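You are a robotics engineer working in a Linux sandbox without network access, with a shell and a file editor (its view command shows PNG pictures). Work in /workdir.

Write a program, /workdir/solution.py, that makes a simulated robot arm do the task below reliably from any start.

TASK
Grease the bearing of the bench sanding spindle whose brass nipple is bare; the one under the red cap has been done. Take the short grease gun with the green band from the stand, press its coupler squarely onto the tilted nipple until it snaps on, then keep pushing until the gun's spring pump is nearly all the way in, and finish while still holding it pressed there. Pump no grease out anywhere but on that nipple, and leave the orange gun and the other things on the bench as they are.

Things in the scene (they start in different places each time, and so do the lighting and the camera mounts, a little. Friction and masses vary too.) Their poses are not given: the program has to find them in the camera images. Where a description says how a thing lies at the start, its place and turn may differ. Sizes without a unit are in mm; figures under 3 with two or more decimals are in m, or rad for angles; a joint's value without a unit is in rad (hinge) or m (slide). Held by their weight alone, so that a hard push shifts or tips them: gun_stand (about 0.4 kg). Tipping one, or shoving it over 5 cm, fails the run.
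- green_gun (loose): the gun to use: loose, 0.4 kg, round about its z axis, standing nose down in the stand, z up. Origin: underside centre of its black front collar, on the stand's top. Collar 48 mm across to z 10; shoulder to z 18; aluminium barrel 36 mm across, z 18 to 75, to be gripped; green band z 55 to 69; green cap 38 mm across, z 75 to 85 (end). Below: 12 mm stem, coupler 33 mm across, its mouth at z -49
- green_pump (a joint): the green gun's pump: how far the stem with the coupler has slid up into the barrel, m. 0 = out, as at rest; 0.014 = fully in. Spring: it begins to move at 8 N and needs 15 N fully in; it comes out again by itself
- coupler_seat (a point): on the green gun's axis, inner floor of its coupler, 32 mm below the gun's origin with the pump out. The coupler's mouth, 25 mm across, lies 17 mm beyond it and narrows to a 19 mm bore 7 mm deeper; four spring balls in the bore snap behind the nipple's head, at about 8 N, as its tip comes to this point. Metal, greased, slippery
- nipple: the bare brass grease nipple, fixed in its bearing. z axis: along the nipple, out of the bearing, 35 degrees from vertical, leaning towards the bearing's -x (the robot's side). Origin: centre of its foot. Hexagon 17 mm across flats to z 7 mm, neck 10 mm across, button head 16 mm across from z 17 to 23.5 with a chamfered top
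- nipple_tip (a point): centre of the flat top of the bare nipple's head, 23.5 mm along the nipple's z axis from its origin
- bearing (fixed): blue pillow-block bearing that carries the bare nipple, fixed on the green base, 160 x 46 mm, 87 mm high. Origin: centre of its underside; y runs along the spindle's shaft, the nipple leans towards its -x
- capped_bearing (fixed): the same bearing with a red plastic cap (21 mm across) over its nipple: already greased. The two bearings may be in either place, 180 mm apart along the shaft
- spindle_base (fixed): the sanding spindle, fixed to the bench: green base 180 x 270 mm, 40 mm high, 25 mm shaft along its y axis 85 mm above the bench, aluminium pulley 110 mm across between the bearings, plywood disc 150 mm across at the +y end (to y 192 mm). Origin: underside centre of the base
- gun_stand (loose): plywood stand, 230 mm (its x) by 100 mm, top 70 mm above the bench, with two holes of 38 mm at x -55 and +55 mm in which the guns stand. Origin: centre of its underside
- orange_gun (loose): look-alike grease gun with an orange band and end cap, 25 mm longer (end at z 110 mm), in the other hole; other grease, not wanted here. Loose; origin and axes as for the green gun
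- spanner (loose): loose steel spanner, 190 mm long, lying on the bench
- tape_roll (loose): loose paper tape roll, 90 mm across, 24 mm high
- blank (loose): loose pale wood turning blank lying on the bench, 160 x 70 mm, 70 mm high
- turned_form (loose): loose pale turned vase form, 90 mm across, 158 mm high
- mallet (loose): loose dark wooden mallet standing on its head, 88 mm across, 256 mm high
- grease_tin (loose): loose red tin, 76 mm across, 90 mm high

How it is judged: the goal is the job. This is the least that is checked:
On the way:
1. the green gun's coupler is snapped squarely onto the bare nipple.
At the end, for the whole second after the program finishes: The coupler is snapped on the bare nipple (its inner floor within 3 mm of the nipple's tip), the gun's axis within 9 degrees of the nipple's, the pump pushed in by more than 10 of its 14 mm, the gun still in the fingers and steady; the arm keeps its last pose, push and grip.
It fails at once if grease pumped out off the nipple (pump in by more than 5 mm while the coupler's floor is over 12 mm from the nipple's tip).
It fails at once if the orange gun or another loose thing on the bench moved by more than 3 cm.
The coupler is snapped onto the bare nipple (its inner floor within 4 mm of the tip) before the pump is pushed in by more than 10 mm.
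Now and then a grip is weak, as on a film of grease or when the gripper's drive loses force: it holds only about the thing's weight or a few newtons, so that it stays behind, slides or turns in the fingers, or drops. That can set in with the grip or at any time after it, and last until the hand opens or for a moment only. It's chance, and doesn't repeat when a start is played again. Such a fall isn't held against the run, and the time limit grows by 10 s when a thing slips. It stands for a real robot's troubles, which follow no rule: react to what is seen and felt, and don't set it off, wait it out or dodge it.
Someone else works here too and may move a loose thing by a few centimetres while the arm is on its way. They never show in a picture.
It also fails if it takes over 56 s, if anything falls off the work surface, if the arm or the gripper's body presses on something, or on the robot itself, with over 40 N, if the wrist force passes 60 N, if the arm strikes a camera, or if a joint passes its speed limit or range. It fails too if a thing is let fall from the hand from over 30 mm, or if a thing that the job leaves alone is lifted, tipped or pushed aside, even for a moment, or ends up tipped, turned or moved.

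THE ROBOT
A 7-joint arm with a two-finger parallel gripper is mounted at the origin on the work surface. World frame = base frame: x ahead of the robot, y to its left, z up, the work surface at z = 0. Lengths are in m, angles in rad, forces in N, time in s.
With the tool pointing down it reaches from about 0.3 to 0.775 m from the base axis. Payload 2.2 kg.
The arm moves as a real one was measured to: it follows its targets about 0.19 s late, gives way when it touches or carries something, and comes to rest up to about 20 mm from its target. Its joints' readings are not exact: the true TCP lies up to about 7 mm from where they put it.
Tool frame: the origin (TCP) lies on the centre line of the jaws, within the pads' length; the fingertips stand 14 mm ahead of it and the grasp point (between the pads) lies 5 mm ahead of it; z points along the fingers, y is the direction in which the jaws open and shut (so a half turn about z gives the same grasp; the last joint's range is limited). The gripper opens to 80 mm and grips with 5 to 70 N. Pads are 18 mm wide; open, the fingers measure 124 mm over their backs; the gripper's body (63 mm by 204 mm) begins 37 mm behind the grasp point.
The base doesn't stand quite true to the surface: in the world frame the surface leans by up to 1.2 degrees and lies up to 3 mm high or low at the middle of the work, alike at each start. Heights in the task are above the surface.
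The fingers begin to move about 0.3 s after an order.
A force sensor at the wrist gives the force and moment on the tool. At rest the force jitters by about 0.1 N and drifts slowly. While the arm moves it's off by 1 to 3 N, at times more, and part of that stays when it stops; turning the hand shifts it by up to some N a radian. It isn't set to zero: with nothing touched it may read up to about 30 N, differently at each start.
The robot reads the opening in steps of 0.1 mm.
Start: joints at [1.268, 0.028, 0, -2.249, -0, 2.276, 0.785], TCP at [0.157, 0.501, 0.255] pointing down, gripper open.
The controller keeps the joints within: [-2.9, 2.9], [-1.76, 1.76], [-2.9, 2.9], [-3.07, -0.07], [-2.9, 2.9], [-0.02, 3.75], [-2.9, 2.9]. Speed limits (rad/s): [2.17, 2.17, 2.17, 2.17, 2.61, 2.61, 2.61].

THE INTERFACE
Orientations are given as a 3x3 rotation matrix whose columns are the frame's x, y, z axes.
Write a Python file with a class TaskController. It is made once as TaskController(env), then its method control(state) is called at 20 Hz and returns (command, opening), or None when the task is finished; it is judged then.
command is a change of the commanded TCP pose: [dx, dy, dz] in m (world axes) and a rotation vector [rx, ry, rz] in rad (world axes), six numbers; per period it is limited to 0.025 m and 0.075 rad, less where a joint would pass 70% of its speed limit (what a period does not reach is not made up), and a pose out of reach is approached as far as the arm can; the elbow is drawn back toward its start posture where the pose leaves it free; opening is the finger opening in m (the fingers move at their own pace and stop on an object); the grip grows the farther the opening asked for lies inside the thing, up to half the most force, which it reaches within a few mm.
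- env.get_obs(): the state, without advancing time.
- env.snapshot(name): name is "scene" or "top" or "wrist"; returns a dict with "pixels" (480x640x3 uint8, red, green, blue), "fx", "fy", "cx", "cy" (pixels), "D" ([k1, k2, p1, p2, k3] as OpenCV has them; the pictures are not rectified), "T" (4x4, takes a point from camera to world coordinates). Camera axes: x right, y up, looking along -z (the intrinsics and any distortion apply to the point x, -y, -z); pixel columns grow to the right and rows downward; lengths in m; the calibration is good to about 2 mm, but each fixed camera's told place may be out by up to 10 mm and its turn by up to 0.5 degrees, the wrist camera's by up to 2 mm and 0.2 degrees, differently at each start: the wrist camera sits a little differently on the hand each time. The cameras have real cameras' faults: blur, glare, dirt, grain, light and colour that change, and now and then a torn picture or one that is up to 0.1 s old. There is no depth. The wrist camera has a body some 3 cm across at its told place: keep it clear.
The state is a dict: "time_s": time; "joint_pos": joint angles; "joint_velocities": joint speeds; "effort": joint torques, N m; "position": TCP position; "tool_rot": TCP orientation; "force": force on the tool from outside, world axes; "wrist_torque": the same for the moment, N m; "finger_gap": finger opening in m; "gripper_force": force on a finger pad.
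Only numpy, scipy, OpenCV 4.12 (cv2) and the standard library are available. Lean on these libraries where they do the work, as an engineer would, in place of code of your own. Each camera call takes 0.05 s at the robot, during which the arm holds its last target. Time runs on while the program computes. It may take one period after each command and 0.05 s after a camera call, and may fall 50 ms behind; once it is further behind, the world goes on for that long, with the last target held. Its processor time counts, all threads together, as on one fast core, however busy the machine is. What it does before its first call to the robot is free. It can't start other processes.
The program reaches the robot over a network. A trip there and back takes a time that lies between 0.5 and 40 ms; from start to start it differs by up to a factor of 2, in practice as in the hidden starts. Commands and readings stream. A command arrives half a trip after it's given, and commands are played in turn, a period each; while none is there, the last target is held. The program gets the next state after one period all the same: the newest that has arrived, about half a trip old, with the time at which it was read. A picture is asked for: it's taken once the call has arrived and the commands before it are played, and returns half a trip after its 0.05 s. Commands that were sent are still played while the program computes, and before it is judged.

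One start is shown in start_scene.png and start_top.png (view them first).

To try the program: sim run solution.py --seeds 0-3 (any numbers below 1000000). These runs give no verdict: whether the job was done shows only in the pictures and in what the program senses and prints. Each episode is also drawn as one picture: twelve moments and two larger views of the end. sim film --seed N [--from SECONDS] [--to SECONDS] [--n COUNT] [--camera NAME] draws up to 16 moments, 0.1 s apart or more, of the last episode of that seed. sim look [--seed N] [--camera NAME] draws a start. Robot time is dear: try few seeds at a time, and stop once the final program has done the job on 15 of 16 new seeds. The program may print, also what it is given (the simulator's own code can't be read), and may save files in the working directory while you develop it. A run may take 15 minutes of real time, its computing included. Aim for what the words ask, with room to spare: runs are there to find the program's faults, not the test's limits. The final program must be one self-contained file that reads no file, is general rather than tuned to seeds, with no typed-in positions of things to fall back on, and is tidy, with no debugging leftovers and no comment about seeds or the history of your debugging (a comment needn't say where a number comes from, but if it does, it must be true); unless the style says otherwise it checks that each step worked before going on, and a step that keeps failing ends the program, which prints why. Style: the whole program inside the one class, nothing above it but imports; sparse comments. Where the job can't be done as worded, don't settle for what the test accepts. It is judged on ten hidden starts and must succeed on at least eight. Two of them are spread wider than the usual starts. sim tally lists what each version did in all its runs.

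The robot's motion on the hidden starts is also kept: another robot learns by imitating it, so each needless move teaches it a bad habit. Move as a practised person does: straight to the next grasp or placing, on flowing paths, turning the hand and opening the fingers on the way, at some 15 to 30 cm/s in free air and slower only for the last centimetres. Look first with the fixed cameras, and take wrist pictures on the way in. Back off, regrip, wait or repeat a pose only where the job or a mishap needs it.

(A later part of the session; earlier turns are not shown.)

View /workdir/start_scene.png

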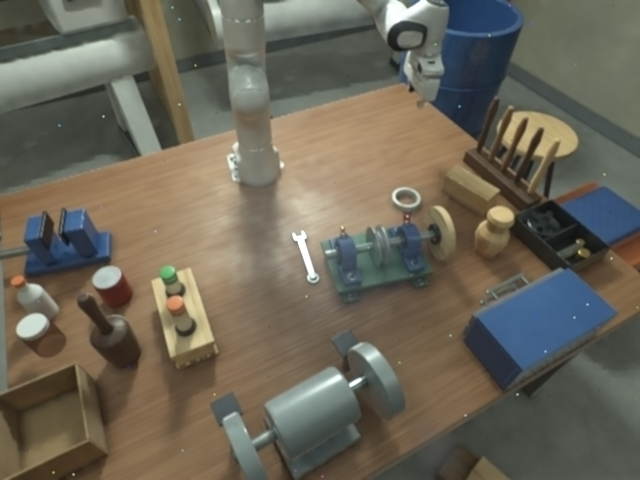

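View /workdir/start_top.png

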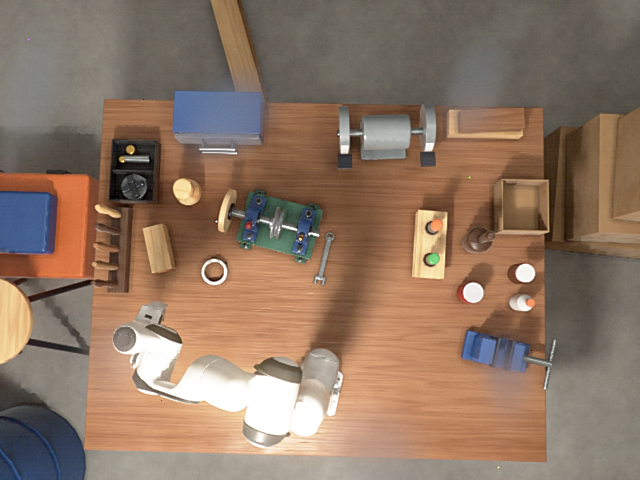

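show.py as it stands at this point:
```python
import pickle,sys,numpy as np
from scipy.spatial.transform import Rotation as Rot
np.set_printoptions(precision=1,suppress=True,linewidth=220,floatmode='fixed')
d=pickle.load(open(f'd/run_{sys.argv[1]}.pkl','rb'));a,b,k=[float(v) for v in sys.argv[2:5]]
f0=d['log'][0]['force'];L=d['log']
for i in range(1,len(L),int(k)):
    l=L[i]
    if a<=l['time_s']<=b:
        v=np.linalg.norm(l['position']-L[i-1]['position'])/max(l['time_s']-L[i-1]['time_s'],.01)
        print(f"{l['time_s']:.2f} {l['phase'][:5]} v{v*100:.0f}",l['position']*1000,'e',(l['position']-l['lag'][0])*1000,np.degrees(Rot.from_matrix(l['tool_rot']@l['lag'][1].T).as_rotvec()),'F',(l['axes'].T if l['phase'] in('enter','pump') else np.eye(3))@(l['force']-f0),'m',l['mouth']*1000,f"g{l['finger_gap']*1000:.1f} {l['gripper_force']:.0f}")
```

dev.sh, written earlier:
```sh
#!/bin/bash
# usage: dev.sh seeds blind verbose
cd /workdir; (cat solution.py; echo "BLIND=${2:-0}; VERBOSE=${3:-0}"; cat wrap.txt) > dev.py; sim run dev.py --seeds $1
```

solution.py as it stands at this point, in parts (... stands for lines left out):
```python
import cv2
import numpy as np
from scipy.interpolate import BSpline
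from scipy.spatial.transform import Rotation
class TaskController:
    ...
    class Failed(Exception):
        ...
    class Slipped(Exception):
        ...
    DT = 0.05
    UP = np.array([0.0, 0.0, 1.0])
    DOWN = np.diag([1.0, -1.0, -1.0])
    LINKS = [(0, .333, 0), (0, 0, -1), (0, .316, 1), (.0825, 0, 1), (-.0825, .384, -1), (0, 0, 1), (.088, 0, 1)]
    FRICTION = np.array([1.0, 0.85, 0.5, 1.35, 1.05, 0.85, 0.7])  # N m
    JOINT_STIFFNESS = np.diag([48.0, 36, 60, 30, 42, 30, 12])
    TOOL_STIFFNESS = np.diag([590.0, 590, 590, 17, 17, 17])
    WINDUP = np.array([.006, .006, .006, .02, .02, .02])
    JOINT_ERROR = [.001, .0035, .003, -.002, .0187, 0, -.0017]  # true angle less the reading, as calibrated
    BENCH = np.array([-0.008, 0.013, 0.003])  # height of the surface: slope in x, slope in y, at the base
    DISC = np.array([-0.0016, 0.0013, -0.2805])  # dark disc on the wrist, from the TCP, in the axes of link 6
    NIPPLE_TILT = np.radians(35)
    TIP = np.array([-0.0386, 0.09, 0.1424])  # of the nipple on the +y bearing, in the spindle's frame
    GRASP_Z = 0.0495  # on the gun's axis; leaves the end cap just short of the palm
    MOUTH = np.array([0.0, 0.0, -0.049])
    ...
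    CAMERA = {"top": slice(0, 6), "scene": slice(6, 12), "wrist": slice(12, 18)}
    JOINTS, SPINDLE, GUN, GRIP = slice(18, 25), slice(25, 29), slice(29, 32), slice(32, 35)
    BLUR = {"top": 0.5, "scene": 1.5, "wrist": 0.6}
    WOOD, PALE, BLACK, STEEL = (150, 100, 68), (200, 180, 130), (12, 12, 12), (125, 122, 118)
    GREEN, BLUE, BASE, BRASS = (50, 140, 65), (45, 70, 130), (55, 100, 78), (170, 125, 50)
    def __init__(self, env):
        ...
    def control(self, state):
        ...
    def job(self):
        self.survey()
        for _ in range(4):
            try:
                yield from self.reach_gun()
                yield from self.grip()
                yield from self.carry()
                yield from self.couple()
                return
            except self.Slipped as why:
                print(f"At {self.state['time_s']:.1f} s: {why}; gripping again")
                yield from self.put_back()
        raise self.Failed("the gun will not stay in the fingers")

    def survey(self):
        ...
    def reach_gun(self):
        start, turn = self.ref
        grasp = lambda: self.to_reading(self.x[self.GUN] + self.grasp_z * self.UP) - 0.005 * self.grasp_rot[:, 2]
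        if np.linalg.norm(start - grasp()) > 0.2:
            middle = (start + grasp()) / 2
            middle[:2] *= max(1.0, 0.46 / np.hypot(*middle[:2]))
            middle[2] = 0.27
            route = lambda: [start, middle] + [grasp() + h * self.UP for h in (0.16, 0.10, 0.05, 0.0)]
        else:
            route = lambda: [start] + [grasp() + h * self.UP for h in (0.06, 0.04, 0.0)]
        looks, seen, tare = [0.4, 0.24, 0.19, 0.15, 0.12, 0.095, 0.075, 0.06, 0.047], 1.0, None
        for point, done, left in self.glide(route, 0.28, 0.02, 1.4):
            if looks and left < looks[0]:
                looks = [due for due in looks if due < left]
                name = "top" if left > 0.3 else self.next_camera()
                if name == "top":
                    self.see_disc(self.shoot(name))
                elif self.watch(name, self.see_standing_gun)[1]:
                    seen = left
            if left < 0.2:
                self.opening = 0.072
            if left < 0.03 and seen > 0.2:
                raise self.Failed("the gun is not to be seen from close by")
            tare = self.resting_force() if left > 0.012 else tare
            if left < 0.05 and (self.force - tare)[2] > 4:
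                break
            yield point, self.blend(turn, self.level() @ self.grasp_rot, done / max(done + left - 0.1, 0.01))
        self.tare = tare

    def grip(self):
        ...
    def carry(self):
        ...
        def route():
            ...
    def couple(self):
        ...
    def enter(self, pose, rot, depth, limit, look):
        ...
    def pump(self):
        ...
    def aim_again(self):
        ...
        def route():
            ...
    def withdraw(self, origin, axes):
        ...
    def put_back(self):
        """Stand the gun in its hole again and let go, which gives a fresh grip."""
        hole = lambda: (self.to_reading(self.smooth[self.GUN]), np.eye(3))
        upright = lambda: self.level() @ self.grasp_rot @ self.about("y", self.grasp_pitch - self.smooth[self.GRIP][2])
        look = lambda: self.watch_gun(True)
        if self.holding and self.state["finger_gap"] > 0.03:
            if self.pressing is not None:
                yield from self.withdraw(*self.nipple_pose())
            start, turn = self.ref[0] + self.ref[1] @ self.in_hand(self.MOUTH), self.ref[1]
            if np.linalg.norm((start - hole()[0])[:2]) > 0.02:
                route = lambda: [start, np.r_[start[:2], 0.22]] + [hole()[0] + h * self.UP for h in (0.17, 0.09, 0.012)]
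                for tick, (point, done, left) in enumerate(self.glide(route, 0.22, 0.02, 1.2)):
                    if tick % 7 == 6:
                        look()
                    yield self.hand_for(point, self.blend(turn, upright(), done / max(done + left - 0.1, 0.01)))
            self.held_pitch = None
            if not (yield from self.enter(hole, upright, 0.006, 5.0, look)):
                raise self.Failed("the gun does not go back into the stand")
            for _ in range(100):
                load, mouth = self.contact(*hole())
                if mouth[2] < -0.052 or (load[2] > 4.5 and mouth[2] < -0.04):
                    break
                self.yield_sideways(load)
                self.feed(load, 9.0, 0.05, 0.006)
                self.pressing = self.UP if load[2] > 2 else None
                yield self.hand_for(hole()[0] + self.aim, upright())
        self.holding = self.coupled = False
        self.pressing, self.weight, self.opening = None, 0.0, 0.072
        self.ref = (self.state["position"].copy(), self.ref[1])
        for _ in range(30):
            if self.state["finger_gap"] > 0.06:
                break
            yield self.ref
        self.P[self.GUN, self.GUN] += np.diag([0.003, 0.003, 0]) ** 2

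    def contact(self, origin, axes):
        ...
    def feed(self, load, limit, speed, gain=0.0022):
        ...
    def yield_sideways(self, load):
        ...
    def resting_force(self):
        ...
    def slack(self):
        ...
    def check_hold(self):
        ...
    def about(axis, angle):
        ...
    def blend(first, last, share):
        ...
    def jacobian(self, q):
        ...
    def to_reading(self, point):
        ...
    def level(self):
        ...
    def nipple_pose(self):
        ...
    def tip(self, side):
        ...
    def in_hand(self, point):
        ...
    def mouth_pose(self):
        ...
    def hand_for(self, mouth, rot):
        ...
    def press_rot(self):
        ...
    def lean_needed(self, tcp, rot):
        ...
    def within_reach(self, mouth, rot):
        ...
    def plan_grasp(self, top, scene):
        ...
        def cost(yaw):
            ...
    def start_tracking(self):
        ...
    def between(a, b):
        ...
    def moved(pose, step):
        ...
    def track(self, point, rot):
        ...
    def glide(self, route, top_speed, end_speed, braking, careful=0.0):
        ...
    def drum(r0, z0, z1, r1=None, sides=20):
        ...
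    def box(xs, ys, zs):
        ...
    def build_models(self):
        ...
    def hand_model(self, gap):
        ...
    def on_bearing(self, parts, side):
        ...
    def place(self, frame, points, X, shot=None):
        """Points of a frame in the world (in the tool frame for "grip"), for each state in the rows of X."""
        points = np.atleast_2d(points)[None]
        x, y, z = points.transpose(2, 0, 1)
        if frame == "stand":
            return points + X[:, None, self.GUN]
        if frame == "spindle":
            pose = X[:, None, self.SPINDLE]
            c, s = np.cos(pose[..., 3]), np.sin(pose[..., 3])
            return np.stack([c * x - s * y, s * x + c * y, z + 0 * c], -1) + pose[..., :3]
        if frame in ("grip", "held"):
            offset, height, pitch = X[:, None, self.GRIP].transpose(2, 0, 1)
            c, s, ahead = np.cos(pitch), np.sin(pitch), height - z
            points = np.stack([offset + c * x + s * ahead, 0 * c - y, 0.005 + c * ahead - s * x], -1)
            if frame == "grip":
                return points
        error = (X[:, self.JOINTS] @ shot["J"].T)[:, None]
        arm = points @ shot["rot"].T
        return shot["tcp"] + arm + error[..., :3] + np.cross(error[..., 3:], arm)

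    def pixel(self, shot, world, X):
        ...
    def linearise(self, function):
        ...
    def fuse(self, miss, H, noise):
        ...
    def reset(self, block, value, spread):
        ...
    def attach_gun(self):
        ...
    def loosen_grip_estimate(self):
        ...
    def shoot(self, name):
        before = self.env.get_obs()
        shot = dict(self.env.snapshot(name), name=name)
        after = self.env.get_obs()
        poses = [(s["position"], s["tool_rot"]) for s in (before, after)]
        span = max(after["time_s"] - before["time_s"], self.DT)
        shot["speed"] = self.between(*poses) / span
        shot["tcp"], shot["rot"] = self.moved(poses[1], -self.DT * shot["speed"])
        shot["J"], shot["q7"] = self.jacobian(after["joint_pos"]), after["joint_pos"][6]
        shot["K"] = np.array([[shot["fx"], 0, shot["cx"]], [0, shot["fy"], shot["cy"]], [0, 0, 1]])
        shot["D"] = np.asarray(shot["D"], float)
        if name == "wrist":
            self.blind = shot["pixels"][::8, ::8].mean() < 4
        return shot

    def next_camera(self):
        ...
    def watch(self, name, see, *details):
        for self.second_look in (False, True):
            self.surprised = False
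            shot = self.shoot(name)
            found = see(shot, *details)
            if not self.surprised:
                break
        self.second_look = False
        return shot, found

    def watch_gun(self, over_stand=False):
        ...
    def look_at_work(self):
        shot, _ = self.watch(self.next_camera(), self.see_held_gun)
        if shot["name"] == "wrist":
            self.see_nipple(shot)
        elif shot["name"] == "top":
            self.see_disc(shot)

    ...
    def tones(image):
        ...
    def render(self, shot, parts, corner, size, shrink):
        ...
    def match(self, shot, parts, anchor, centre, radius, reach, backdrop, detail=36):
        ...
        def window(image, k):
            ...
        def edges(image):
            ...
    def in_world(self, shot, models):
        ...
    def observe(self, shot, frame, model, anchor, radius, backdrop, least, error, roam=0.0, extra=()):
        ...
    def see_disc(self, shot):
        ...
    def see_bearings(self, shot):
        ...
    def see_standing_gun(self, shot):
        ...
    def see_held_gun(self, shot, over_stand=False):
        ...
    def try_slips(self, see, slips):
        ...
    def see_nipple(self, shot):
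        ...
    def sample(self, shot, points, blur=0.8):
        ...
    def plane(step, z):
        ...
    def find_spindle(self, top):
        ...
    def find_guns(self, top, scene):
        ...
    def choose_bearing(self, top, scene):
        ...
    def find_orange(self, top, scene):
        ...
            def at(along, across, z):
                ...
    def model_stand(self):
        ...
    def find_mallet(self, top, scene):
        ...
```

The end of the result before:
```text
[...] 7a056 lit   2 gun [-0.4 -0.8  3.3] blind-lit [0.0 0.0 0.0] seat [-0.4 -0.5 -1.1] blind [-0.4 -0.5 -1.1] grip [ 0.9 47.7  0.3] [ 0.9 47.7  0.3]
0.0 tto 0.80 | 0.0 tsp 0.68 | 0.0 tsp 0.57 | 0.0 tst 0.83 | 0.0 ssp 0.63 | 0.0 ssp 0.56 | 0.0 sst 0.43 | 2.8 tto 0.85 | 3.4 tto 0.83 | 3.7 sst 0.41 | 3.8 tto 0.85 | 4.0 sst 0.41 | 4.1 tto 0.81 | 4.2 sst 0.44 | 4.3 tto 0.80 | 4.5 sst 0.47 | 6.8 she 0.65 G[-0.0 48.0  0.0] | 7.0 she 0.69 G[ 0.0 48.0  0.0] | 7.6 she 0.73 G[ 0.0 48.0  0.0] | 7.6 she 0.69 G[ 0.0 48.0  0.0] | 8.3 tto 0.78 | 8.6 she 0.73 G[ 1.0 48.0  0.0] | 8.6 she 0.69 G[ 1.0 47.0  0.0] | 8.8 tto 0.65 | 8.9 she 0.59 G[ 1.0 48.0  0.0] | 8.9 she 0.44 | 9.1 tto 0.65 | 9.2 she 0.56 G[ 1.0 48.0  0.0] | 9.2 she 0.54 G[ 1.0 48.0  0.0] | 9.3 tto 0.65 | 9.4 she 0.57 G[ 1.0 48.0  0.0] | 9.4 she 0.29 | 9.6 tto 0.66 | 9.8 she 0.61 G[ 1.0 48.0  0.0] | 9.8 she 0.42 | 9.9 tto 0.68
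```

```bash
cd /workdir && export OMP_NUM_THREADS=1; ./dev.sh 14 0 0 "('grip',0,99,0.0364)"; python3 show.py 64f70w 6.5 13 3;  ./dev.sh 18 0 1 "('grip',0,99,0.0364)"
```

```text
seed 14: ran (20.98 s, 0.74 s of it while the program computed)
  peaks (forces smoothed over 0.04 s; joint_speed as a share of its limit): {'wrist_N': 14.22, 'joint_speed': 0.65}
  printed:
    At 7.0 s: the gun stayed behind; gripping again
    64f70w wrist mean 93 mouth [ -0.9  -1.4 -33.8] grip [-0.8 48.5  0.4] spin 1.6 q4min -2.623 cpu max 0.24
seed 14 drawn, picture: /workdir/pics/film_52_14.png
1 run
6.64 carry v0 [ 624.7 -251.1  122.0] e [ 0.7 -0.0 -2.8] [-0.0  0.3  0.1] F [-2.2  1.3  1.4] m [ -20.3 -146.8 -135.3] g36.4 35
6.79 carry v1 [ 624.9 -251.4  123.0] e [ 0.8 -0.3 -5.1] [-0.1  0.3  0.1] F [-0.9  1.0 -2.2] m [ -19.7 -147.3 -134.4] g36.4 35
6.94 carry v7 [ 626.6 -252.1  131.2] e [ 2.6 -1.0 -6.8] [-0.7 -0.0 -0.0] F [-1.2  0.4 -2.9] m [ -13.5 -149.3 -128.8] g36.4 35
7.21 put_b v6 [ 627.0 -251.2  153.5] e [ 2.8 -0.5  0.1] [-0.4 -0.3 -0.0] F [ 0.1  0.2 -2.9] m [  -3.1 -148.2 -116.5] g36.4 35
7.36 put_b v1 [ 626.7 -251.6  155.9] e [ 2.8 -0.3  1.3] [-0.4 -0.3 -0.1] F [ 0.5  0.2 -3.8] m [  -2.8 -148.3 -116.0] g36.4 35
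7.51 put_b v3 [ 624.7 -251.8  153.2] e [ 1.1 -0.2  1.5] [ 0.2 -0.2 -0.4] F [-0.1  0.2 -3.5] m [  -5.9 -146.7 -117.6] g36.4 35
7.66 put_b v4 [ 622.4 -253.0  148.1] e [-1.3 -1.3  2.1] [ 0.5 -0.1 -0.6] F [-0.5  0.2 -3.8] m [ -11.0 -146.5 -120.4] g36.4 35
7.81 put_b v5 [ 622.7 -252.8  140.6] e [-1.1 -1.0  1.5] [ 0.5 -0.2 -0.5] F [1.5 0.2 0.3] m [ -14.9 -146.7 -126.8] g36.4 35
7.96 put_b v2 [ 624.2 -251.5  137.0] e [0.4 0.2 5.3] [ 0.2 -0.3 -0.1] F [-0.6  0.6  0.9] m [ -15.4 -146.4 -130.9] g36.4 35
8.11 put_b v4 [ 624.6 -250.7  132.5] e [0.6 0.9 8.3] [ 0.2 -0.3  0.1] F [-0.1  0.5  0.7] m [ -17.5 -145.9 -134.8] g36.4 35
8.26 put_b v6 [ 624.4 -250.9  124.7] e [0.4 0.6 7.8] [ 0.1 -0.3  0.1] F [-0.3  0.6  0.4] m [ -22.3 -146.2 -141.1] g36.4 35
8.41 put_b v0 [ 624.9 -251.5  121.6] e [ 0.6 -0.3  4.8] [ 0.0 -0.4  0.2] F [-2.1  1.1  3.1] m [ -23.7 -147.2 -143.8] g36.4 1
8.56 put_b v0 [ 624.8 -251.4  121.6] e [ 0.4 -0.5 -1.3] [-0.2 -0.3  0.3] F [-1.7  0.7  3.3] m [ -24.0 -147.5 -143.6] g36.4 1
8.71 put_b v0 [ 624.8 -251.5  121.6] e [ 0.4 -0.5 -2.7] [-0.3 -0.2  0.2] F [-0.5  0.2  2.7] m [ -24.2 -147.7 -143.6] g46.5 0
8.86 reach v0 [ 624.9 -251.5  121.6] e [ 0.5 -0.6 -3.0] [-0.2 -0.2  0.2] F [-1.0  0.4  2.8] m [ -24.0 -147.7 -143.7] g61.2 0
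9.14 reach v0 [ 625.0 -251.4  121.7] e [ 0.7 -0.5 -9.5] [-0.0 -0.3  0.2] F [-0.2  0.1  0.5] m [ -23.8 -147.5 -143.6] g71.9 0
9.41 reach v10 [ 624.0 -251.4  138.9] e [  0.6  -0.0 -20.3] [-0.3  0.4 -0.1] F [-0.1  0.0 -0.6] m [ -16.0 -147.0 -128.1] g72.0 0
9.62 reach v11 [ 624.5 -251.3  163.4] e [1.8 0.6 1.2] [-0.3 -0.0 -0.1] F [-1.1  0.7  0.8] m [  -0.9 -146.7 -108.8] g72.0 0
9.77 reach v6 [ 623.2 -252.4  163.1] e [ 0.9 -0.0  8.8] [-0.1 -0.1 -0.2] F [-0.4  0.2  0.6] m [  -2.1 -147.1 -108.3] g72.0 0
9.92 reach v9 [ 619.6 -253.2  150.3] e [-2.4 -0.5  4.6] [ 0.1  0.1 -0.4] F [-1.0  0.7 -0.4] m [ -12.7 -146.7 -116.5] g72.0 0
10.07 reach v7 [ 619.2 -253.0  138.0] e [-2.7 -0.3 -0.2] [ 0.2  0.2 -0.4] F [ 0.2 -0.2 -0.7] m [ -20.2 -146.6 -126.3] g72.0 0
10.22 reach v5 [ 619.8 -251.6  129.9] e [-2.2  1.0 -2.2] [ 0.2  0.3 -0.3] F [-0.1  0.3 -0.2] m [ -24.2 -145.4 -133.4] g72.0 0
10.37 reach v2 [ 620.3 -250.6  125.5] e [-1.8  1.7 -1.6] [ 0.2  0.3 -0.2] F [-0.3  0.2 -0.5] m [ -26.1 -144.6 -137.4] g72.0 0
10.52 grip v2 [ 620.4 -250.5  122.8] e [-1.6  1.7 -0.3] [ 0.1  0.2 -0.1] F [ 0.0 -0.1  0.1] m [ -27.5 -144.8 -139.7] g72.0 0
10.67 grip v0 [ 620.4 -250.8  121.8] e [-1.8  1.3  0.3] [ 0.1  0.3 -0.0] F [-0.2  0.2  0.6] m [ -28.2 -145.1 -140.4] g72.0 0
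10.82 grip v0 [ 620.4 -250.8  121.8] e [-1.8  1.3  0.7] [0.1 0.3 0.0] F [-0.1  0.3  0.6] m [ -28.2 -145.1 -140.4] g70.4 0
10.97 grip v0 [ 620.4 -250.9  121.8] e [-1.8  1.2  0.7] [0.1 0.3 0.0] F [-0.1  0.3  0.6] m [ -28.2 -145.2 -140.4] g57.1 0
11.12 grip v0 [ 620.5 -251.2  121.9] e [-1.6  0.9  0.9] [0.1 0.2 0.1] F [ 2.3 -0.9  0.8] m [ -28.1 -145.5 -140.4] g42.2 1
11.27 carry v0 [ 621.2 -251.9  122.5] e [-1.0  0.2  1.5] [0.0 0.1 0.1] F [0.0 0.2 0.7] m [ -22.7 -146.4 -134.3] g35.4 35
11.42 carry v0 [ 621.3 -251.8  122.6] e [-0.9  0.2  0.1] [0.0 0.1 0.1] F [-0.8  0.5 -0.5] m [ -22.6 -146.4 -134.3] g35.4 35
11.57 carry v2 [ 622.1 -252.1  123.5] e [-0.0  0.0 -6.8] [-0.1  0.0  0.3] F [-0.2  0.1 -4.2] m [ -21.4 -147.1 -134.0] g35.4 35
11.72 carry v7 [ 624.1 -252.7  130.7] e [  2.0  -0.7 -11.8] [-0.2 -0.0  0.3] F [ 0.2 -0.0 -4.4] m [ -15.8 -148.2 -129.2] g35.4 35
12.06 carry v6 [ 625.1 -252.7  159.9] e [  2.7  -1.0 -12.6] [-0.1 -0.1  0.2] F [-0.4  0.2 -3.7] m [   1.5 -148.5 -105.2] g35.4 35
12.21 carry v7 [ 624.7 -252.6  167.2] e [  2.2  -1.2 -17.6] [-0.0  0.0  0.2] F [-0.3  0.4 -6.3] m [   5.2 -148.2  -98.6] g35.4 35
12.36 carry v18 [ 626.6 -252.4  189.0] e [  4.2  -1.4 -15.7] [-0.0  0.2  0.1] F [ 0.5  0.5 -4.5] m [  19.3 -148.2  -81.8] g35.4 35
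12.51 carry v24 [ 629.1 -253.1  222.2] e [  9.7  -2.6 -12.6] [-0.1 -0.1 -0.9] F [ 1.9 -0.7 -4.4] m [  42.9 -150.5  -57.9] g35.4 35
12.72 carry v27 [ 621.5 -257.1  279.1] e [15.3 -7.2 -9.5] [ 0.7  0.8 -2.0] F [ 1.9  1.5 -2.8] m [  78.1 -154.2  -11.9] g35.4 35
12.93 carry v14 [ 601.4 -256.4  313.6] e [ 33.5 -17.4  -6.3] [ 1.5  4.4 -6.4] F [ 0.0 -0.3 -2.9] m [  89.8 -149.9   23.8] g35.4 35
seed 18: ran (18.72 s, 0.15 s of it while the program computed)
  peaks (forces smoothed over 0.04 s; joint_speed as a share of its limit): {'wrist_N': 32.1, 'joint_speed': 0.42}
  printed:
    5767fw wrist mean 2 mouth [  0.4   0.2 -34.6] grip [ 1.  49.8 -1.8] spin 1.6 q4min -2.955 cpu max 0.11
    0.0 tto 0.71 (-2.0,-2.0) | 0.0 tsp 0.68 (1.0,1.4) | 0.0 tsp 0.67 (0.3,-0.0) | 0.0 tst 0.90 (2.7,0.8) | 0.0 ssp 0.33 (3.1,3.4) | 0.0 ssp 0.42 (0.5,1.0) | 0.0 sst 0.61 (-0.1,0.6) | 3.1 tto 0.81 (-1.1,-0.1) | 3.7 tto 0.85 (-9.3,-0.1) | 3.9 sst 0.60 (-0.1,-0.0) | 4.2 tto 0.85 (-1.2,0.1) | 4.3 sst 0.59 (0.0,-0.0) | 4.4 tto 0.84 (-1.3,-0.0) | 4.5 sst 0.59 (0.1,0.0) | 4.7 tto 0.83 (-0.7,0.1) | 4.8 sst 0.61 (-0.0,0.2) | 7.1 she 0.61 (2.9,2.3) G[ 1. 49.  0.] | 7.3 she 0.70! | 7.3 she 0.72 (2.0,3.6) G[ 2. 50.  1.] | 8.0 she 0.67 (0.4,1.9) G[ 2. 50.  1.] | 8.0 she 0.66 (0.5,1.4) G[ 2. 50.  1.] | 9.9 tto 0.75 (0.3,-0.3) | 10.2 she 0.74! | 10.2 she 0.82! | 10.2 she 0.71 (-0.1,7.2)! G[ 1. 64. -0.] | 10.2 she 0.76 (-1.3,0.7)! G[ 1. 64. -1.] | 10.5 tto 0.66 (0.2,0.0) | 10.6 she 0.71 (-3.2,2.3) G[ 1. 64. -2.] | 10.6 she 0.77 (-2.3,1.8) G[ 1. 65. -3.] | 10.8 tto 0.69 (-0.1,-0.0) | 10.9 she 0.74 (0.6,0.1) G[ 1. 65. -3.] | 10.9 she 0.73 (0.7,-0.8) G[ 1. 65. -3.] | 11.0 tto 0.67 (1.1,0.1) | 11.2 she 0.72 (1.0,-0.5) G[ 1. 65. -2.] | 11.2 she 0.74 (0.5,-0.7) G[ 1. 65. -1.] | 11.3 tto 0.68 (-0.1,-0.0) | 11.5 she 0.70 (-0.6,0.6) G[ 1. 64. -0.] | 11.5 she 0.77 (-0.4,0.3) G[ 1. 64. -1.] | 11.6 tto 0.67 (-0.1,0.1) | 12.3 she 0.72 (-0.3,0.4) G[ 1. 64. -1.] | 12.3 she 0.76 (-0.3,0.0) G[ 1. 64. -1.] | 12.8 tto 0.63 (-0.0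,0.0) | 13.3 she 0.73 (-0.3,0.2) G[ 1. 64. -1.] | 13.3 she 0.76 (-0.2,-0.2) G[ 1. 64. -1.] | 13.7 tto 0.65 (-0.0,0.0) | 14.2 she 0.71 (-0.5,0.5) G[ 1. 64. -1.] | 14.2 she 0.75 (-0.2,0.1) G[ 1. 64. -1.] | 14.7 tto 0.64 (-0.2,0.1) | 15.1 she 0.69 (-0.1,-2.2) G[ 1. 64. -1.] | 15.1 she 0.57 (0.3,-0.4) G[ 1. 64. -1.] | 15.8 she 0.61! | 15.8 she 0.62 (-1.7,-4.3)! G[ 1. 52. -1.] | 16.5 she 0.56 (-0.7,-1.5) G[ 1. 50. -2.]
seed 18 drawn, picture: /workdir/pics/film_53_18.png
1 run
```

```bash
cd /workdir && export OMP_NUM_THREADS=1; python3 - <<'E'
s=open('solution.py').read()
def rep(a,b):
    global s
    assert s.count(a)==1,(a,s.count(a)); s=s.replace(a,b)
rep("""        if self.holding and self.state["finger_gap"] > 0.03:
            if self.pressing is not None:
                yield from self.withdraw(*self.nipple_pose())
            start, turn = self.ref[0] + self.ref[1] @ self.in_hand(self.MOUTH), self.ref[1]
            if np.linalg.norm((start - hole()[0])[:2]) > 0.02:
""","""        away = self.holding and np.linalg.norm((self.mouth_pose()[0] - hole()[0])[:2]) > 0.02
        if away and self.state["finger_gap"] < 0.03:
            raise self.Failed("the gun has fallen, and only a gun in the stand can be picked up")
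        if self.holding and self.state["finger_gap"] > 0.03:
            if self.pressing is not None:
                yield from self.withdraw(*self.nipple_pose())
            start, turn = self.ref[0] + self.ref[1] @ self.in_hand(self.MOUTH), self.ref[1]
            if away:
""")
open('solution.py','w').write(s)
w=open('wrap.txt').read()
w=w.replace("        if WEAK:\n","""        if SHIFT and st['time_s']>SHIFT[0] and not s.shifted:
            s.shifted=True; s.x[29:31]+=SHIFT[1:]
        if TURN and s.phase()=='carry' and s.t0 is None: s.t0=st['time_s']
        if TURN and s.t0 and st['time_s']>s.t0+TURN and not s.shifted:
            s.shifted=True; s.held_pitch+=1
        if WEAK:
""").replace("wdone=weak=False","wdone=weak=shifted=False; t0=None").replace("('w' if WEAK else '')","('w' if WEAK or SHIFT or TURN else '')")
open('wrap.txt','w').write(w)
d=open('dev.sh').read().replace('WEAK=${4:-None}"','WEAK=${4:-None}; SHIFT=${5:-None}; TURN=${6:-None}"');open('dev.sh','w').write(d)
E
./dev.sh 16 0 1 None "(3.6,0.03,-0.025)"; ./dev.sh 19 0 1 None "(3.6,-0.02,0.035)"
```

```text
seed 16: ran (17.99 s, 0.64 s of it while the program computed)
  peaks (forces smoothed over 0.04 s; joint_speed as a share of its limit): {'wrist_N': 20.6, 'joint_speed': 0.48}
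  printed:
    00a6cw wrist mean 108 mouth [  0.3   0.4 -33.2] grip [-0.  48.6  0.3] spin 1.6 q4min -2.707 cpu max 0.15
    0.0 tto 0.60 (3.8,1.4) | 0.0 tsp 0.58 (-3.4,-1.3) | 0.0 tsp 0.57 (-0.1,-2.0) | 0.0 tst 0.84 (-1.9,-1.8) | 0.0 ssp 0.33 (5.0,-0.3) | 0.0 ssp 0.31 (0.7,0.6) | 0.0 sst 0.63 (3.4,1.8) | 3.1 tto 0.77 (-0.1,0.3) | 3.7 sst 0.61! | 3.7 sst 0.61 (7.0,-13.4)! | 4.0 wst 0.80 (-3.4,3.2) | 4.2 tto 0.72 (-0.6,-0.0) | 4.3 wst 0.73 (0.4,-1.4) | 4.5 sst 0.62 (0.3,-0.1) | 4.6 wst 0.73 (-0.3,-1.2) | 4.7 tto 0.72 (0.2,0.2) | 4.8 wst 0.73 (-0.7,1.1) | 7.2 whe 0.73 (-2.0,3.2) G[-0. 49.  0.] | 7.2 whe 0.53 (-0.5,-0.5) G[ 0. 49.  0.] | 7.3 she 0.57 (0.7,0.9) G[ 0. 49.  0.] | 7.9 whe 0.75 (-1.0,0.7) G[ 0. 48.  0.] | 7.9 whe 0.54 (0.7,-0.3) G[ 0. 48.  0.] | 9.6 she 0.49 (0.1,0.7) G[ 0. 49.  0.] | 9.6 she 0.53 (0.0,-0.3) G[ 0. 49.  0.] | 9.8 whe 0.64 (0.9,7.7) G[ 0. 48.  0.] | 9.8 whe 0.49 (0.8,4.8) G[-0. 48.  0.] | 9.8 wsp 0.00 | 10.0 tto 0.70 (-0.3,0.5) | 10.2 whe 0.69 (-0.7,-2.8) G[-1. 49.  0.] | 10.2 whe 0.63 (0.9,-2.0) G[-0. 49.  0.] | 10.2 wsp 0.74 (2.1,-2.6) | 10.3 she 0.58 (-0.4,0.4) G[-0. 49.  0.] | 10.3 she 0.58 (-0.8,-0.5) G[-0. 49.  0.] | 10.5 whe 0.73 (-0.4,-1.4) G[-0. 49.  0.] | 10.5 whe 0.52 (0.3,-1.3) G[-0. 49.  0.] | 10.5 wsp 0.78 (-0.2,-1.0) | 10.7 tto 0.69 (0.1,0.2) | 10.8 whe 0.72 (-0.7,-1.4) G[-0. 49.  0.] | 10.8 whe 0.60 (0.4,-1.9) G[-0. 49.  0.] | 10.8 wsp 0.73 (-0.5,-0.4) | 10.9 she 0.42 | 10.9 she 0.24 | 10.9 she 0.27 | 10.9 she 0.33 | 10.9 she 0.32 | 10.9 she 0.37 | 11.2 whe 0.71 (-0.4,-0.5) G[-0. 49.  0.] | 11.2 whe 0.59 (0.4,-1.0) G[-0. 49.  0.] | 11.2 wsp 0.69 (-0.6,-0.5) | 11.4 tto 0.64 (0.1,-0.1) | 12.1 whe 0.71 (-0.9,1.3) G[-0. 49.  0.] | 12.1 whe 0.54 (0.4,0.3) G[-0. 49.  0.] | 12.1 wsp 0.70 (-1.2,0.6) | 12.6 she 0.51 (-0.2,0.4) G[-0. 49.  0.] | 12.6 she 0.51 (-0.4,-0.2) G[-0. 49.  0.] | 13.0 whe 0.74 (-0.4,-0.3) G[-0. 49.  0.] | 13.0 whe 0.57 (0.2,-0.7) G[-0. 49.  0.] | 13.0 wsp 0.00 | 13.8 whe 0.72 (0.2,-0.2) G[-0. 49.  0.] | 13.8 whe 0.59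 (0.6,-1.1) G[-0. 49.  0.] | 14.4 whe 0.75 (-0.4,-1.0) G[-0. 49.  0.] | 14.4 whe 0.54 (0.3,0.2) G[-0. 49.  0.] | 15.9 whe 0.77 (-0.7,-0.5) G[-0. 49.  0.] | 15.9 whe 0.61 (0.2,-0.1) G[-0. 49.  0.]
seed 16 drawn, picture: /workdir/pics/film_54_16.png
1 run
seed 19: ran (16.31 s, 0.17 s of it while the program computed)
  peaks (forces smoothed over 0.04 s; joint_speed as a share of its limit): {'wrist_N': 12.9, 'joint_speed': 0.58}
  printed:
    1c4c0w wrist mean 1 mouth [ -2.5   0.  -32.4] grip [ 1.  47.3  0.1] spin 1.6 q4min -2.972 cpu max 0.10
    0.0 tto 0.77 (-3.1,-2.4) | 0.0 tsp 0.70 (2.8,2.7) | 0.0 tsp 0.64 (0.7,-0.6) | 0.0 tst 0.85 (3.6,0.7) | 0.0 ssp 0.64 (-1.9,-3.2) | 0.0 ssp 0.65 (-1.5,-0.1) | 0.0 sst 0.59 (-0.8,-0.5) | 3.2 tto 0.79 (-2.5,-0.5) | 3.8 tto 0.85 (-1.2,0.0) | 4.0 sst 0.54! | 4.0 sst 0.54 (-12.9,13.0)! | 4.3 tto 0.79 (-1.5,0.2)! | 4.4 sst 0.59 (0.3,-0.3) | 4.6 tto 0.86 (-1.2,0.1) | 4.7 sst 0.59 (0.1,-0.1) | 4.8 tto 0.85 (-0.9,0.2) | 5.0 sst 0.59 (-0.0,0.0) | 7.3 she 0.67 (0.9,0.9) G[ 0. 49.  0.] | 7.5 she 0.60 (0.3,0.7) G[ 0. 49.  0.] | 8.1 she 0.68 (-0.3,-1.2) G[ 0. 49.  0.] | 8.1 she 0.67 (-0.4,-0.7) G[ 0. 49.  0.] | 9.4 tto 0.77 (0.6,-0.5) | 9.6 she 0.68 (-0.6,-0.8) G[ 1. 48.  0.] | 9.6 she 0.48 (-0.4,0.0) G[ 1. 48.  0.] | 9.8 tto 0.78 (-0.0,0.2) | 9.9 she 0.74 (-0.4,0.1) G[ 1. 48.  0.] | 9.9 she 0.59 (-0.4,-0.9) G[ 1. 47.  0.] | 10.1 tto 0.74 (-0.0,0.3) | 10.2 she 0.72 (-0.0,0.0) G[ 1. 47.  0.] | 10.2 she 0.62 (-0.0,-0.8) G[ 1. 47.  0.] | 10.3 tto 0.69 (2.3,-0.5) | 10.5 she 0.71 (0.1,-0.0) G[ 1. 47.  0.] | 10.5 she 0.59 (-0.0,-0.4) G[ 1. 47.  0.] | 10.6 tto 0.67 (0.1,0.1) | 10.8 she 0.68 (-0.8,-2.5) G[ 1. 47.  0.] | 10.8 she 0.58 (-0.9,-2.9) G[ 2. 47.  0.] | 11.0 tto 0.75 (-0.1,0.1) | 11.7 she 0.67 (-0.3,0.4) G[ 1. 47.  0.] | 11.7 she 0.61 (-0.3,-0.0) G[ 1. 47.  0.] | 12.2 tto 0.80 (-0.1,0.2) | 12.6 she 0.73 (-0.2,0.3) G[ 1. 47.  0.] | 12.6 she 0.68 (-0.0,0.1) G[ 1. 47.  0.] | 13.3 she 0.64 (-0.0,0.1) G[ 1. 47.  0.] | 14.3 she 0.66 (-0.2,0.4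) G[ 1. 47.  0.]
seed 19 drawn, picture: /workdir/pics/film_55_19.png
1 run
```

```bash
cd /workdir && export OMP_NUM_THREADS=1; python3 - <<'E'
s=open('solution.py').read()
def rep(a,b):
    global s
    assert s.count(a)==1,(a,s.count(a)); s=s.replace(a,b)
rep("""            route = lambda: [start] + [grasp() + h * self.UP for h in (0.06, 0.04, 0.0)]
        looks, seen, tare = [0.4, 0.24, 0.19, 0.15, 0.12, 0.095, 0.075, 0.06, 0.047], 1.0, None
""","""            route = lambda: [start, start + 0.03 * self.UP] + [grasp() + h * self.UP for h in (0.06, 0.04, 0.0)]
        looks = [0.4, 0.24, 0.19, 0.15, 0.12, 0.095, 0.075, 0.06, 0.047]
        self.tare = self.resting_force()
""")
rep("""                elif self.watch(name, self.see_standing_gun)[1]:
                    seen = left
""","""                else:
                    self.watch(name, self.see_standing_gun)
""")
rep("""            if left < 0.03 and seen > 0.2:
                raise self.Failed("the gun is not to be seen from close by")
            tare = self.resting_force() if left > 0.012 else tare
            if left < 0.05 and (self.force - tare)[2] > 4:
                break
""","""            if left > 0.012:
                self.tare = self.resting_force()
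            if left < 0.08 and (self.force - self.tare)[2] > 4 + 40 * left:
                if left > 0.012:
                    raise self.Slipped("the fingers met something above the gun")
                break
""")
rep("""done / max(done + left - 0.1, 0.01))
        self.tare = tare
""","""done / max(done + left - 0.1, 0.01))
""")
rep("""            found = see(shot, *details)
""","""            see(shot, *details)
""")
rep("return shot, found","return shot")
rep("shot, _ = self.watch(","shot = self.watch(")
rep('"the gun will not stay in the fingers"','"no firm hold on the gun in four tries"')
s=s.replace("Slipped","Regrip")
open('solution.py','w').write(s)
E
./dev.sh 15 0 1 None None 3.0; python3 show.py 35915w 9 19 4
```

```text
seed 15: ran (29.72 s, 0.55 s of it while the program computed)
  peaks (forces smoothed over 0.04 s; joint_speed as a share of its limit): {'wrist_N': 19.55, 'joint_speed': 0.36}
  printed:
    At 9.2 s: the gun has turned in the fingers; gripping again
    35915w wrist mean 127 mouth [  0.4  -1.3 -35. ] grip [-3.8 50.3 -0.3] spin 1.6 q4min -2.910 cpu max 0.15
    0.0 tto 0.73 (-2.8,1.1) | 0.0 tsp 0.65 (3.1,-2.8) | 0.0 tsp 0.59 (-0.2,1.0) | 0.0 tst 0.87 (2.0,-0.5) | 0.0 ssp 0.27 | 0.0 ssp 0.31 (1.0,-0.1) | 0.0 sst 0.58 (0.5,0.9) | 2.6 tto 0.84 (0.0,-0.6) | 3.2 sst 0.61 (0.1,0.3) | 3.4 wst 0.77 (0.3,-1.5) | 3.6 tto 0.82 (-0.6,-0.3) | 3.8 wst 0.69 (-0.7,-1.7) | 3.9 sst 0.60 (-0.0,0.0) | 4.1 wst 0.58 (-0.9,-1.4) | 4.2 tto 0.85 (0.1,-0.2) | 4.3 wst 0.67 (-0.3,-0.9) | 6.7 whe 0.77 (-10.7,1.0) G[ 0. 48. -0.] | 6.7 whe 0.48 (0.8,0.4) G[ 0. 48. -0.] | 6.8 she 0.72 (-0.1,0.4) G[ 0. 48. -0.] | 7.4 whe 0.81 (-4.2,0.1) G[ 0. 48. -0.] | 7.4 whe 0.39 | 8.0 she 0.66 (-5.0,0.9) G[ 0. 49. -0.] | 8.0 she 0.55 (-5.2,0.8) G[ 0. 49. -0.] | 8.3 whe 0.65 (0.7,7.5) G[-0. 48.  0.] | 8.3 whe 0.33 | 8.3 wsp 0.00 | 8.5 tto 0.73 (-0.2,0.2) | 8.7 whe 0.68 (-3.2,-3.3) G[-0. 48.  0.] | 8.7 whe 0.48 (0.2,-1.8) G[ 0. 48.  0.] | 8.7 wsp 0.47 (1.8,1.4) | 8.8 she 0.65 (-0.0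,-0.0) G[ 0. 48.  0.] | 8.8 she 0.64 (-0.3,-0.4) G[ 0. 48.  0.] | 8.9 whe 0.66 (-2.5,2.1) G[ 0. 48.  0.] | 8.9 whe 0.49 (0.5,1.5) G[ 0. 48.  0.] | 8.9 wsp 0.71 (-0.6,1.2) | 9.1 tto 0.75 (-0.2,0.2) | 9.2 whe 0.66 (-1.8,-3.0) G[ 0. 48.  0.] | 9.2 whe 0.49 (1.0,-1.6) G[ 0. 48.  0.] | 9.2 wsp 0.67 (-0.1,0.8) | 9.5 whe 0.69 (-2.5,-2.1) G[ 0. 48.  0.] | 9.5 whe 0.47 (0.7,-1.2) G[ 0. 48.  0.] | 9.9 whe 0.72 (-5.8,-9.5) G[ 0. 49. -0.] | 9.9 whe 0.48 (-0.9,-5.9) G[ 1. 49.  0.] | 10.4 whe 0.75 (-7.0,-5.2) G[ 1. 49.  0.] | 10.4 whe 0.35 | 10.8 whe 0.70 (-1.3,3.8) G[ 1. 49.  0.] | 10.8 whe 0.35 | 11.2 whe 0.76 (-0.9,3.5) G[ 1. 49.  0.] | 11.2 whe 0.35 | 11.6 whe 0.80 (-1.0,2.1) G[ 1. 49.  0.] | 11.6 whe 0.38 | 12.1 whe 0.77 (-1.0,3.6) G[ 0. 49.  0.] | 12.1 whe 0.39 | 12.5 whe 0.81 (-0.8,2.0) G[ 0. 49.  0.] | 12.5 whe 0.42 | 13.0 whe 0.82 (-0.7,0.6) G[ 0. 49.  0.] | 13.0 whe 0.43 | 13.5 whe 0.83 (-0.6,0.4) G[ 0. 49.  0.] | 13.5 whe 0.44 | 14.1 whe 0.84 (-0.7,0.2) G[ 0. 49.  0.] | 14.1 whe 0.48 (2.2,1.6) G[ 0. 49.  0.] | 14.6 whe 0.84 (-0.7,0.3) G[ 0. 48.  0.] | 14.6 whe 0.46 (2.3,1.0) G[ 0. 48.  0.] | 15.8 whe 0.77 (-0.8,2.1) G[ 0. 48.  0.] | 15.8 whe 0.50 (2.6,-0.1) G[ 0. 48.  0.] | 16.3 whe 0.76 (-1.0,1.4) G[ 0. 48.  0.] | 16.3 whe 0.48 (2.1,-0.6) G[ 0. 48.  0.] | 17.9 sst 0.55 (0.3,-0.4) | 18.2 wst 0.00 | 18.3 tto 0.82 (0.3,-0.2) | 18.4 wst 0.00 | 18.6 sst 0.52 (-0.0,-0.7) | 20.9 whe 0.83 (3.2,10.1) G[-2. 49.  0.] | 20.9 whe 0.57 (-0.4,4.0) G[-3. 50. -0.] | 21.1 she 0.72 (0.2,0.9) G[-3. 50. -0.] | 21.7 whe 0.73 (3.8,-8.3) G[-3. 50. -0.] | 21.7 whe 0.44 | 22.3 whe 0.77 (8.9,10.2) G[-3. 50. -0.] | 22.3 whe 0.43 | 22.3 wsp 0.00 | 22.6 tto 0.79 (-0.1,0.0) | 22.8 whe 0.73 (1.3,-0.7) G[-3. 50. -0.] | 22.8 whe 0.44 | 22.8 wsp 0.00 | 22.9 she 0.60 (-0.7,0.3) G[-4. 50. -0.] | 22.9 she 0.57 (-0.7,-0.8) G[-3. 50. -0.] | 23.0 whe 0.64 (3.9,5.0) G[-4. 50. -0.] | 23.0 whe 0.53 (-0.8,4.0) G[-4. 50. -0.] | 23.0 wsp 0.67 (0.1,0.4) | 23.2 tto 0.75 (-0.1,0.3) | 23.4 whe 0.69 (1.4,-2.3) G[-4. 50.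 -0.] | 23.4 whe 0.54 (-2.0,-0.7) G[-4. 50. -0.] | 23.4 wsp 0.65 (-0.1,0.6) | 23.5 she 0.57 (-0.7,0.2) G[-4. 50. -0.] | 23.5 she 0.59 (-0.5,-0.6) G[-4. 50. -0.] | 23.6 whe 0.69 (1.2,-1.9) G[-4. 50. -0.] | 23.6 whe 0.53 (-2.1,-0.8) G[-4. 50. -0.] | 23.6 wsp 0.63 (-0.4,0.2) | 23.8 tto 0.75 (0.0,0.3) | 24.0 whe 0.63 (0.9,1.2) G[-4. 50. -0.] | 24.0 whe 0.54 (-2.1,0.6) G[-4. 50. -0.] | 24.0 wsp 0.62 (-0.7,0.5) | 24.7 she 0.69 (-0.5,0.1) G[-4. 50. -0.] | 24.7 she 0.73 (-0.4,-0.3) G[-4. 50. -0.] | 25.1 whe 0.69 (1.1,-1.8) G[-4. 50. -0.] | 25.1 whe 0.54 (-2.0,-0.8) G[-4. 50. -0.] | 25.1 wsp 0.00 | 25.6 tto 0.71 (0.1,0.2) | 26.1 whe 0.68 (0.7,-0.4) G[-4. 50. -0.] | 26.1 whe 0.56 (-2.0,-0.3) G[-4. 50. -0.] | 26.1 wsp 0.00 | 26.5 whe 0.69 (1.1,-0.5) G[-4. 50. -0.] | 26.5 whe 0.55 (-1.9,-0.7) G[-4. 50. -0.] | 27.7 whe 0.68 (1.9,0.3) G[-4. 50. -0.] | 27.7 whe 0.55 (-1.7,-0.7) G[-4. 50. -0.]
seed 15 drawn, picture: /workdir/pics/film_56_15.png
1 run
9.07 carry v10 [426.5  17.9 296.7] e [-19.4  -7.0   8.0] [-0.0  0.6 -0.2] F [-0.5 -0.0 -3.8] m [-11.1 -38.2  88.8] g35.4 35
9.38 put_b v7 [450.4  28.8 276.4] e [-6.3  1.7 -6.0] [-0.2  0.4 -0.3] F [ 0.0  1.1 -5.3] m [ -6.2 -20.4  61.2] g35.4 35
9.64 put_b v12 [451.3  10.8 286.0] e [ 1.9  3.0 -9.2] [0.3 0.4 0.2] F [-1.0 -0.3 -4.0] m [  2.7 -36.1  65.4] g35.4 35
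9.84 put_b v20 [442.6 -14.5 298.5] e [ 3.5  7.5 -7.7] [-0.4  0.1  0.5] F [ 0.8  1.7 -4.5] m [  6.0 -64.5  76.1] g35.4 35
10.11 put_b v19 [426.4 -68.5 319.6] e [0.4 3.0 0.5] [-0.9 -0.4  0.6] F [-0.8 -1.7 -1.8] m [   9.7 -122.7   93.5] g35.4 35
10.31 put_b v21 [416.3 -99.1 327.6] e [-1.4 10.9  1.0] [-0.6 -0.8  1.3] F [-0.9  1.4 -4.3] m [   5.2 -154.3  102.2] g35.4 35
10.57 put_b v17 [ 405.9 -156.7  337.5] e [ 0.2 12.0  4.1] [-1.1 -2.1  2.0] F [ 0.5  0.2 -2.6] m [   5.6 -210.9  109.4] g35.4 35
10.78 put_b v25 [ 396.2 -197.2  337.1] e [-0.4  9.7  3.5] [-0.4 -1.1  1.4] F [ 0.6  0.5 -3.5] m [  -1.2 -250.1  111.1] g35.4 35
11.08 put_b v13 [ 384.7 -255.5  326.9] e [4.9 6.7 9.6] [-0.8 -0.9  0.7] F [ 0.2  1.1 -2.4] m [  -8.6 -306.9  102.6] g35.4 35
11.34 put_b v17 [ 375.9 -275.6  290.0] e [-0.4 -3.5  8.1] [-0.0 -0.2 -0.8] F [ 0.1 -1.3 -3.9] m [ -34.5 -327.4   75.7] g35.4 35
11.54 put_b v13 [ 376.3 -275.3  263.0] e [ 0.5 -2.4  6.2] [ 0.1 -0.2 -0.5] F [ 0.8  0.4 -3.5] m [ -50.0 -327.2   53.7] g35.4 35
11.85 put_b v6 [ 374.7 -271.4  230.9] e [-1.2  1.4  1.5] [ 0.2 -0.2 -0.1] F [-0.2 -0.2 -4.5] m [ -70.6 -324.6   29.3] g35.4 35
12.05 put_b v6 [ 376.3 -271.4  221.8] e [0.2 1.3 4.5] [ 0.0 -0.3 -0.1] F [-0.0 -0.2 -3.4] m [ -74.3 -324.4   20.9] g35.4 35
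12.32 put_b v5 [ 376.8 -272.1  205.6] e [0.3 0.4 2.6] [-0.0  0.0 -0.2] F [-0.3 -0.4 -3.5] m [ -83.5 -325.5    7.7] g35.4 35
12.52 put_b v4 [ 377.3 -272.4  196.9] e [ 0.6 -0.1  1.3] [-0.1 -0.1 -0.2] F [ 0.3 -0.7 -4.0] m [ -87.9 -325.9    0.3] g35.4 35
12.83 enter v1 [ 377.4 -272.3  188.4] e [ 0.6 -0.1  1.4] [-0.1  0.0 -0.2] F [-1.9 -0.2 -3.6] m [ -92.8 -326.0   -6.6] g35.4 35
13.03 enter v2 [ 377.8 -272.4  184.4] e [ 0.9 -0.4  1.3] [-0.1  0.0 -0.2] F [-1.6 -0.1 -3.2] m [ -94.7 -326.1  -10.0] g35.4 35
13.34 enter v1 [ 377.6 -272.3  178.4] e [ 0.6 -0.4  0.6] [-0.1  0.1 -0.2] F [-1.8 -0.7 -3.4] m [ -98.4 -326.1  -14.8] g35.4 35
13.54 enter v2 [ 377.8 -272.1  175.1] e [ 0.7 -0.3  0.9] [-0.1  0.0 -0.1] F [-2.2 -0.1 -3.4] m [-100.1 -325.9  -17.5] g35.4 35
13.85 enter v0 [ 377.7 -271.9  170.8] e [ 0.6 -0.2  0.8] [-0.1  0.0 -0.1] F [-0.9 -0.2 -1.5] m [-102.7 -325.9  -21.0] g35.4 35
14.05 enter v0 [ 378.0 -272.1  170.7] e [ 0.8 -0.5  3.1] [-0.2 -0.0 -0.1] F [-1.0 -0.0 -0.7] m [-102.3 -326.1  -21.2] g35.4 35
14.36 enter v0 [ 378.8 -272.8  170.7] e [ 1.6 -1.2  6.2] [-0.3 -0.3 -0.1] F [ 0.4 -0.3  0.9] m [-101.2 -326.7  -22.1] g35.4 35
14.56 enter v0 [ 378.8 -272.9  170.7] e [ 1.5 -1.3  2.1] [-0.3 -0.3 -0.0] F [ 0.2 -0.1  1.2] m [-101.2 -326.8  -22.0] g35.4 35
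14.82 enter v0 [ 378.8 -272.8  170.7] e [ 1.5 -1.3  1.6] [-0.3 -0.2 -0.0] F [ 0.4 -0.1  1.2] m [-101.2 -326.8  -22.0] g35.4 35
15.03 enter v0 [ 378.9 -272.6  170.7] e [ 1.0 -1.5  1.6] [-0.3 -0.2 -0.0] F [ 0.6 -1.0  0.8] m [-101.1 -326.5  -22.1] g35.4 35
15.22 enter v1 [ 379.8 -271.4  170.7] e [ 1.6 -2.2  1.7] [-0.3 -0.2  0.1] F [ 0.2 -1.0 -0.2] m [-100.7 -325.1  -22.3] g35.4 35
15.43 enter v1 [ 378.4 -270.1  170.6] e [ 2.4 -1.6  1.6] [-0.2 -0.2  0.2] F [ 0.9 -0.4 -0.9] m [-102.3 -324.2  -21.3] g35.4 35
15.62 enter v4 [ 372.9 -269.4  167.5] e [-0.8  0.6 -1.0] [0.1 0.2 0.4] F [-2.0  0.3 -4.0] m [-109.2 -324.9  -20.3] g35.4 35
15.82 enter v1 [ 372.0 -270.0  167.2] e [-0.8  0.0  0.1] [0.2 0.2 0.5] F [-0.6  0.0 -4.5] m [-109.9 -325.5  -20.1] g35.4 35
16.09 enter v0 [ 372.9 -268.3  167.0] e [0.2 0.9 2.9] [0.3 0.2 0.7] F [-0.5 -0.4 -4.0] m [-109.7 -323.6  -20.4] g35.4 35
16.29 enter v1 [ 372.4 -268.6  166.1] e [-0.4  0.6  4.4] [0.3 0.2 0.6] F [-0.1 -0.2 -4.5] m [-110.5 -323.9  -20.9] g35.4 35
16.55 put_b v2 [ 372.8 -268.8  162.6] e [-0.2  0.3  5.9] [0.3 0.2 0.7] F [ 1.3 -0.5 -3.2] m [-112.0 -324.2  -24.1] g35.4 35
16.75 put_b v7 [ 371.9 -268.3  150.7] e [-1.3  0.7  1.9] [-0.0 -0.2  0.6] F [ 0.2 -0.0 -3.7] m [-119.0 -324.6  -33.7] g35.4 35
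16.95 put_b v6 [ 370.5 -267.4  137.3] e [-2.9  1.4 -1.7] [0.2 0.0 0.3] F [ 0.6 -0.8 -3.8] m [-128.4 -324.1  -43.2] g35.4 35
17.15 put_b v5 [ 370.8 -266.9  127.5] e [-2.8  1.7 -1.5] [0.2 0.1 0.3] F [ 0.8 -0.3 -3.5] m [-134.0 -323.7  -51.2] g35.4 35
17.35 put_b v0 [ 371.0 -267.4  122.2] e [-2.6  1.0  3.2] [0.2 0.0 0.2] F [-2.7  1.8  5.4] m [-136.6 -324.3  -55.9] g35.4 35
17.55 put_b v0 [ 371.1 -267.5  122.2] e [-0.9  0.3  3.0] [0.1 0.0 0.2] F [-3.4  2.4  7.6] m [-136.5 -324.3  -55.9] g35.4 35
17.75 put_b v0 [ 371.0 -267.5  121.9] e [-0.2  0.0  0.1] [0.1 0.0 0.2] F [ 0.3 -0.5  0.1] m [-136.7 -324.3  -56.1] g40.8 0
17.95 reach v0 [ 371.0 -267.4  121.8] e [-0.1 -0.0 -0.4] [0.1 0.0 0.0] F [ 0.4 -0.4  0.1] m [-136.9 -324.3  -56.2] g60.2 0
18.27 reach v1 [ 371.3 -267.8  122.9] e [ 0.2 -0.3 -8.4] [-0.0  0.1  0.0] F [ 0.3 -0.5 -0.4] m [-135.7 -324.6  -55.7] g71.9 0
18.66 reach v11 [ 376.9 -269.6  156.7] e [  0.9  -0.7 -12.0] [ 0.1 -0.1 -0.3] F [ 0.4 -0.1  0.2] m [-111.3 -323.5  -31.7] g72.0 0
18.86 reach v1 [ 379.3 -269.9  168.0] e [ 2.9 -0.7  6.9] [-0.0 -0.4 -0.3] F [ 0.0 -0.3  1.2] m [-102.5 -322.9  -24.2] g72.0 0
```

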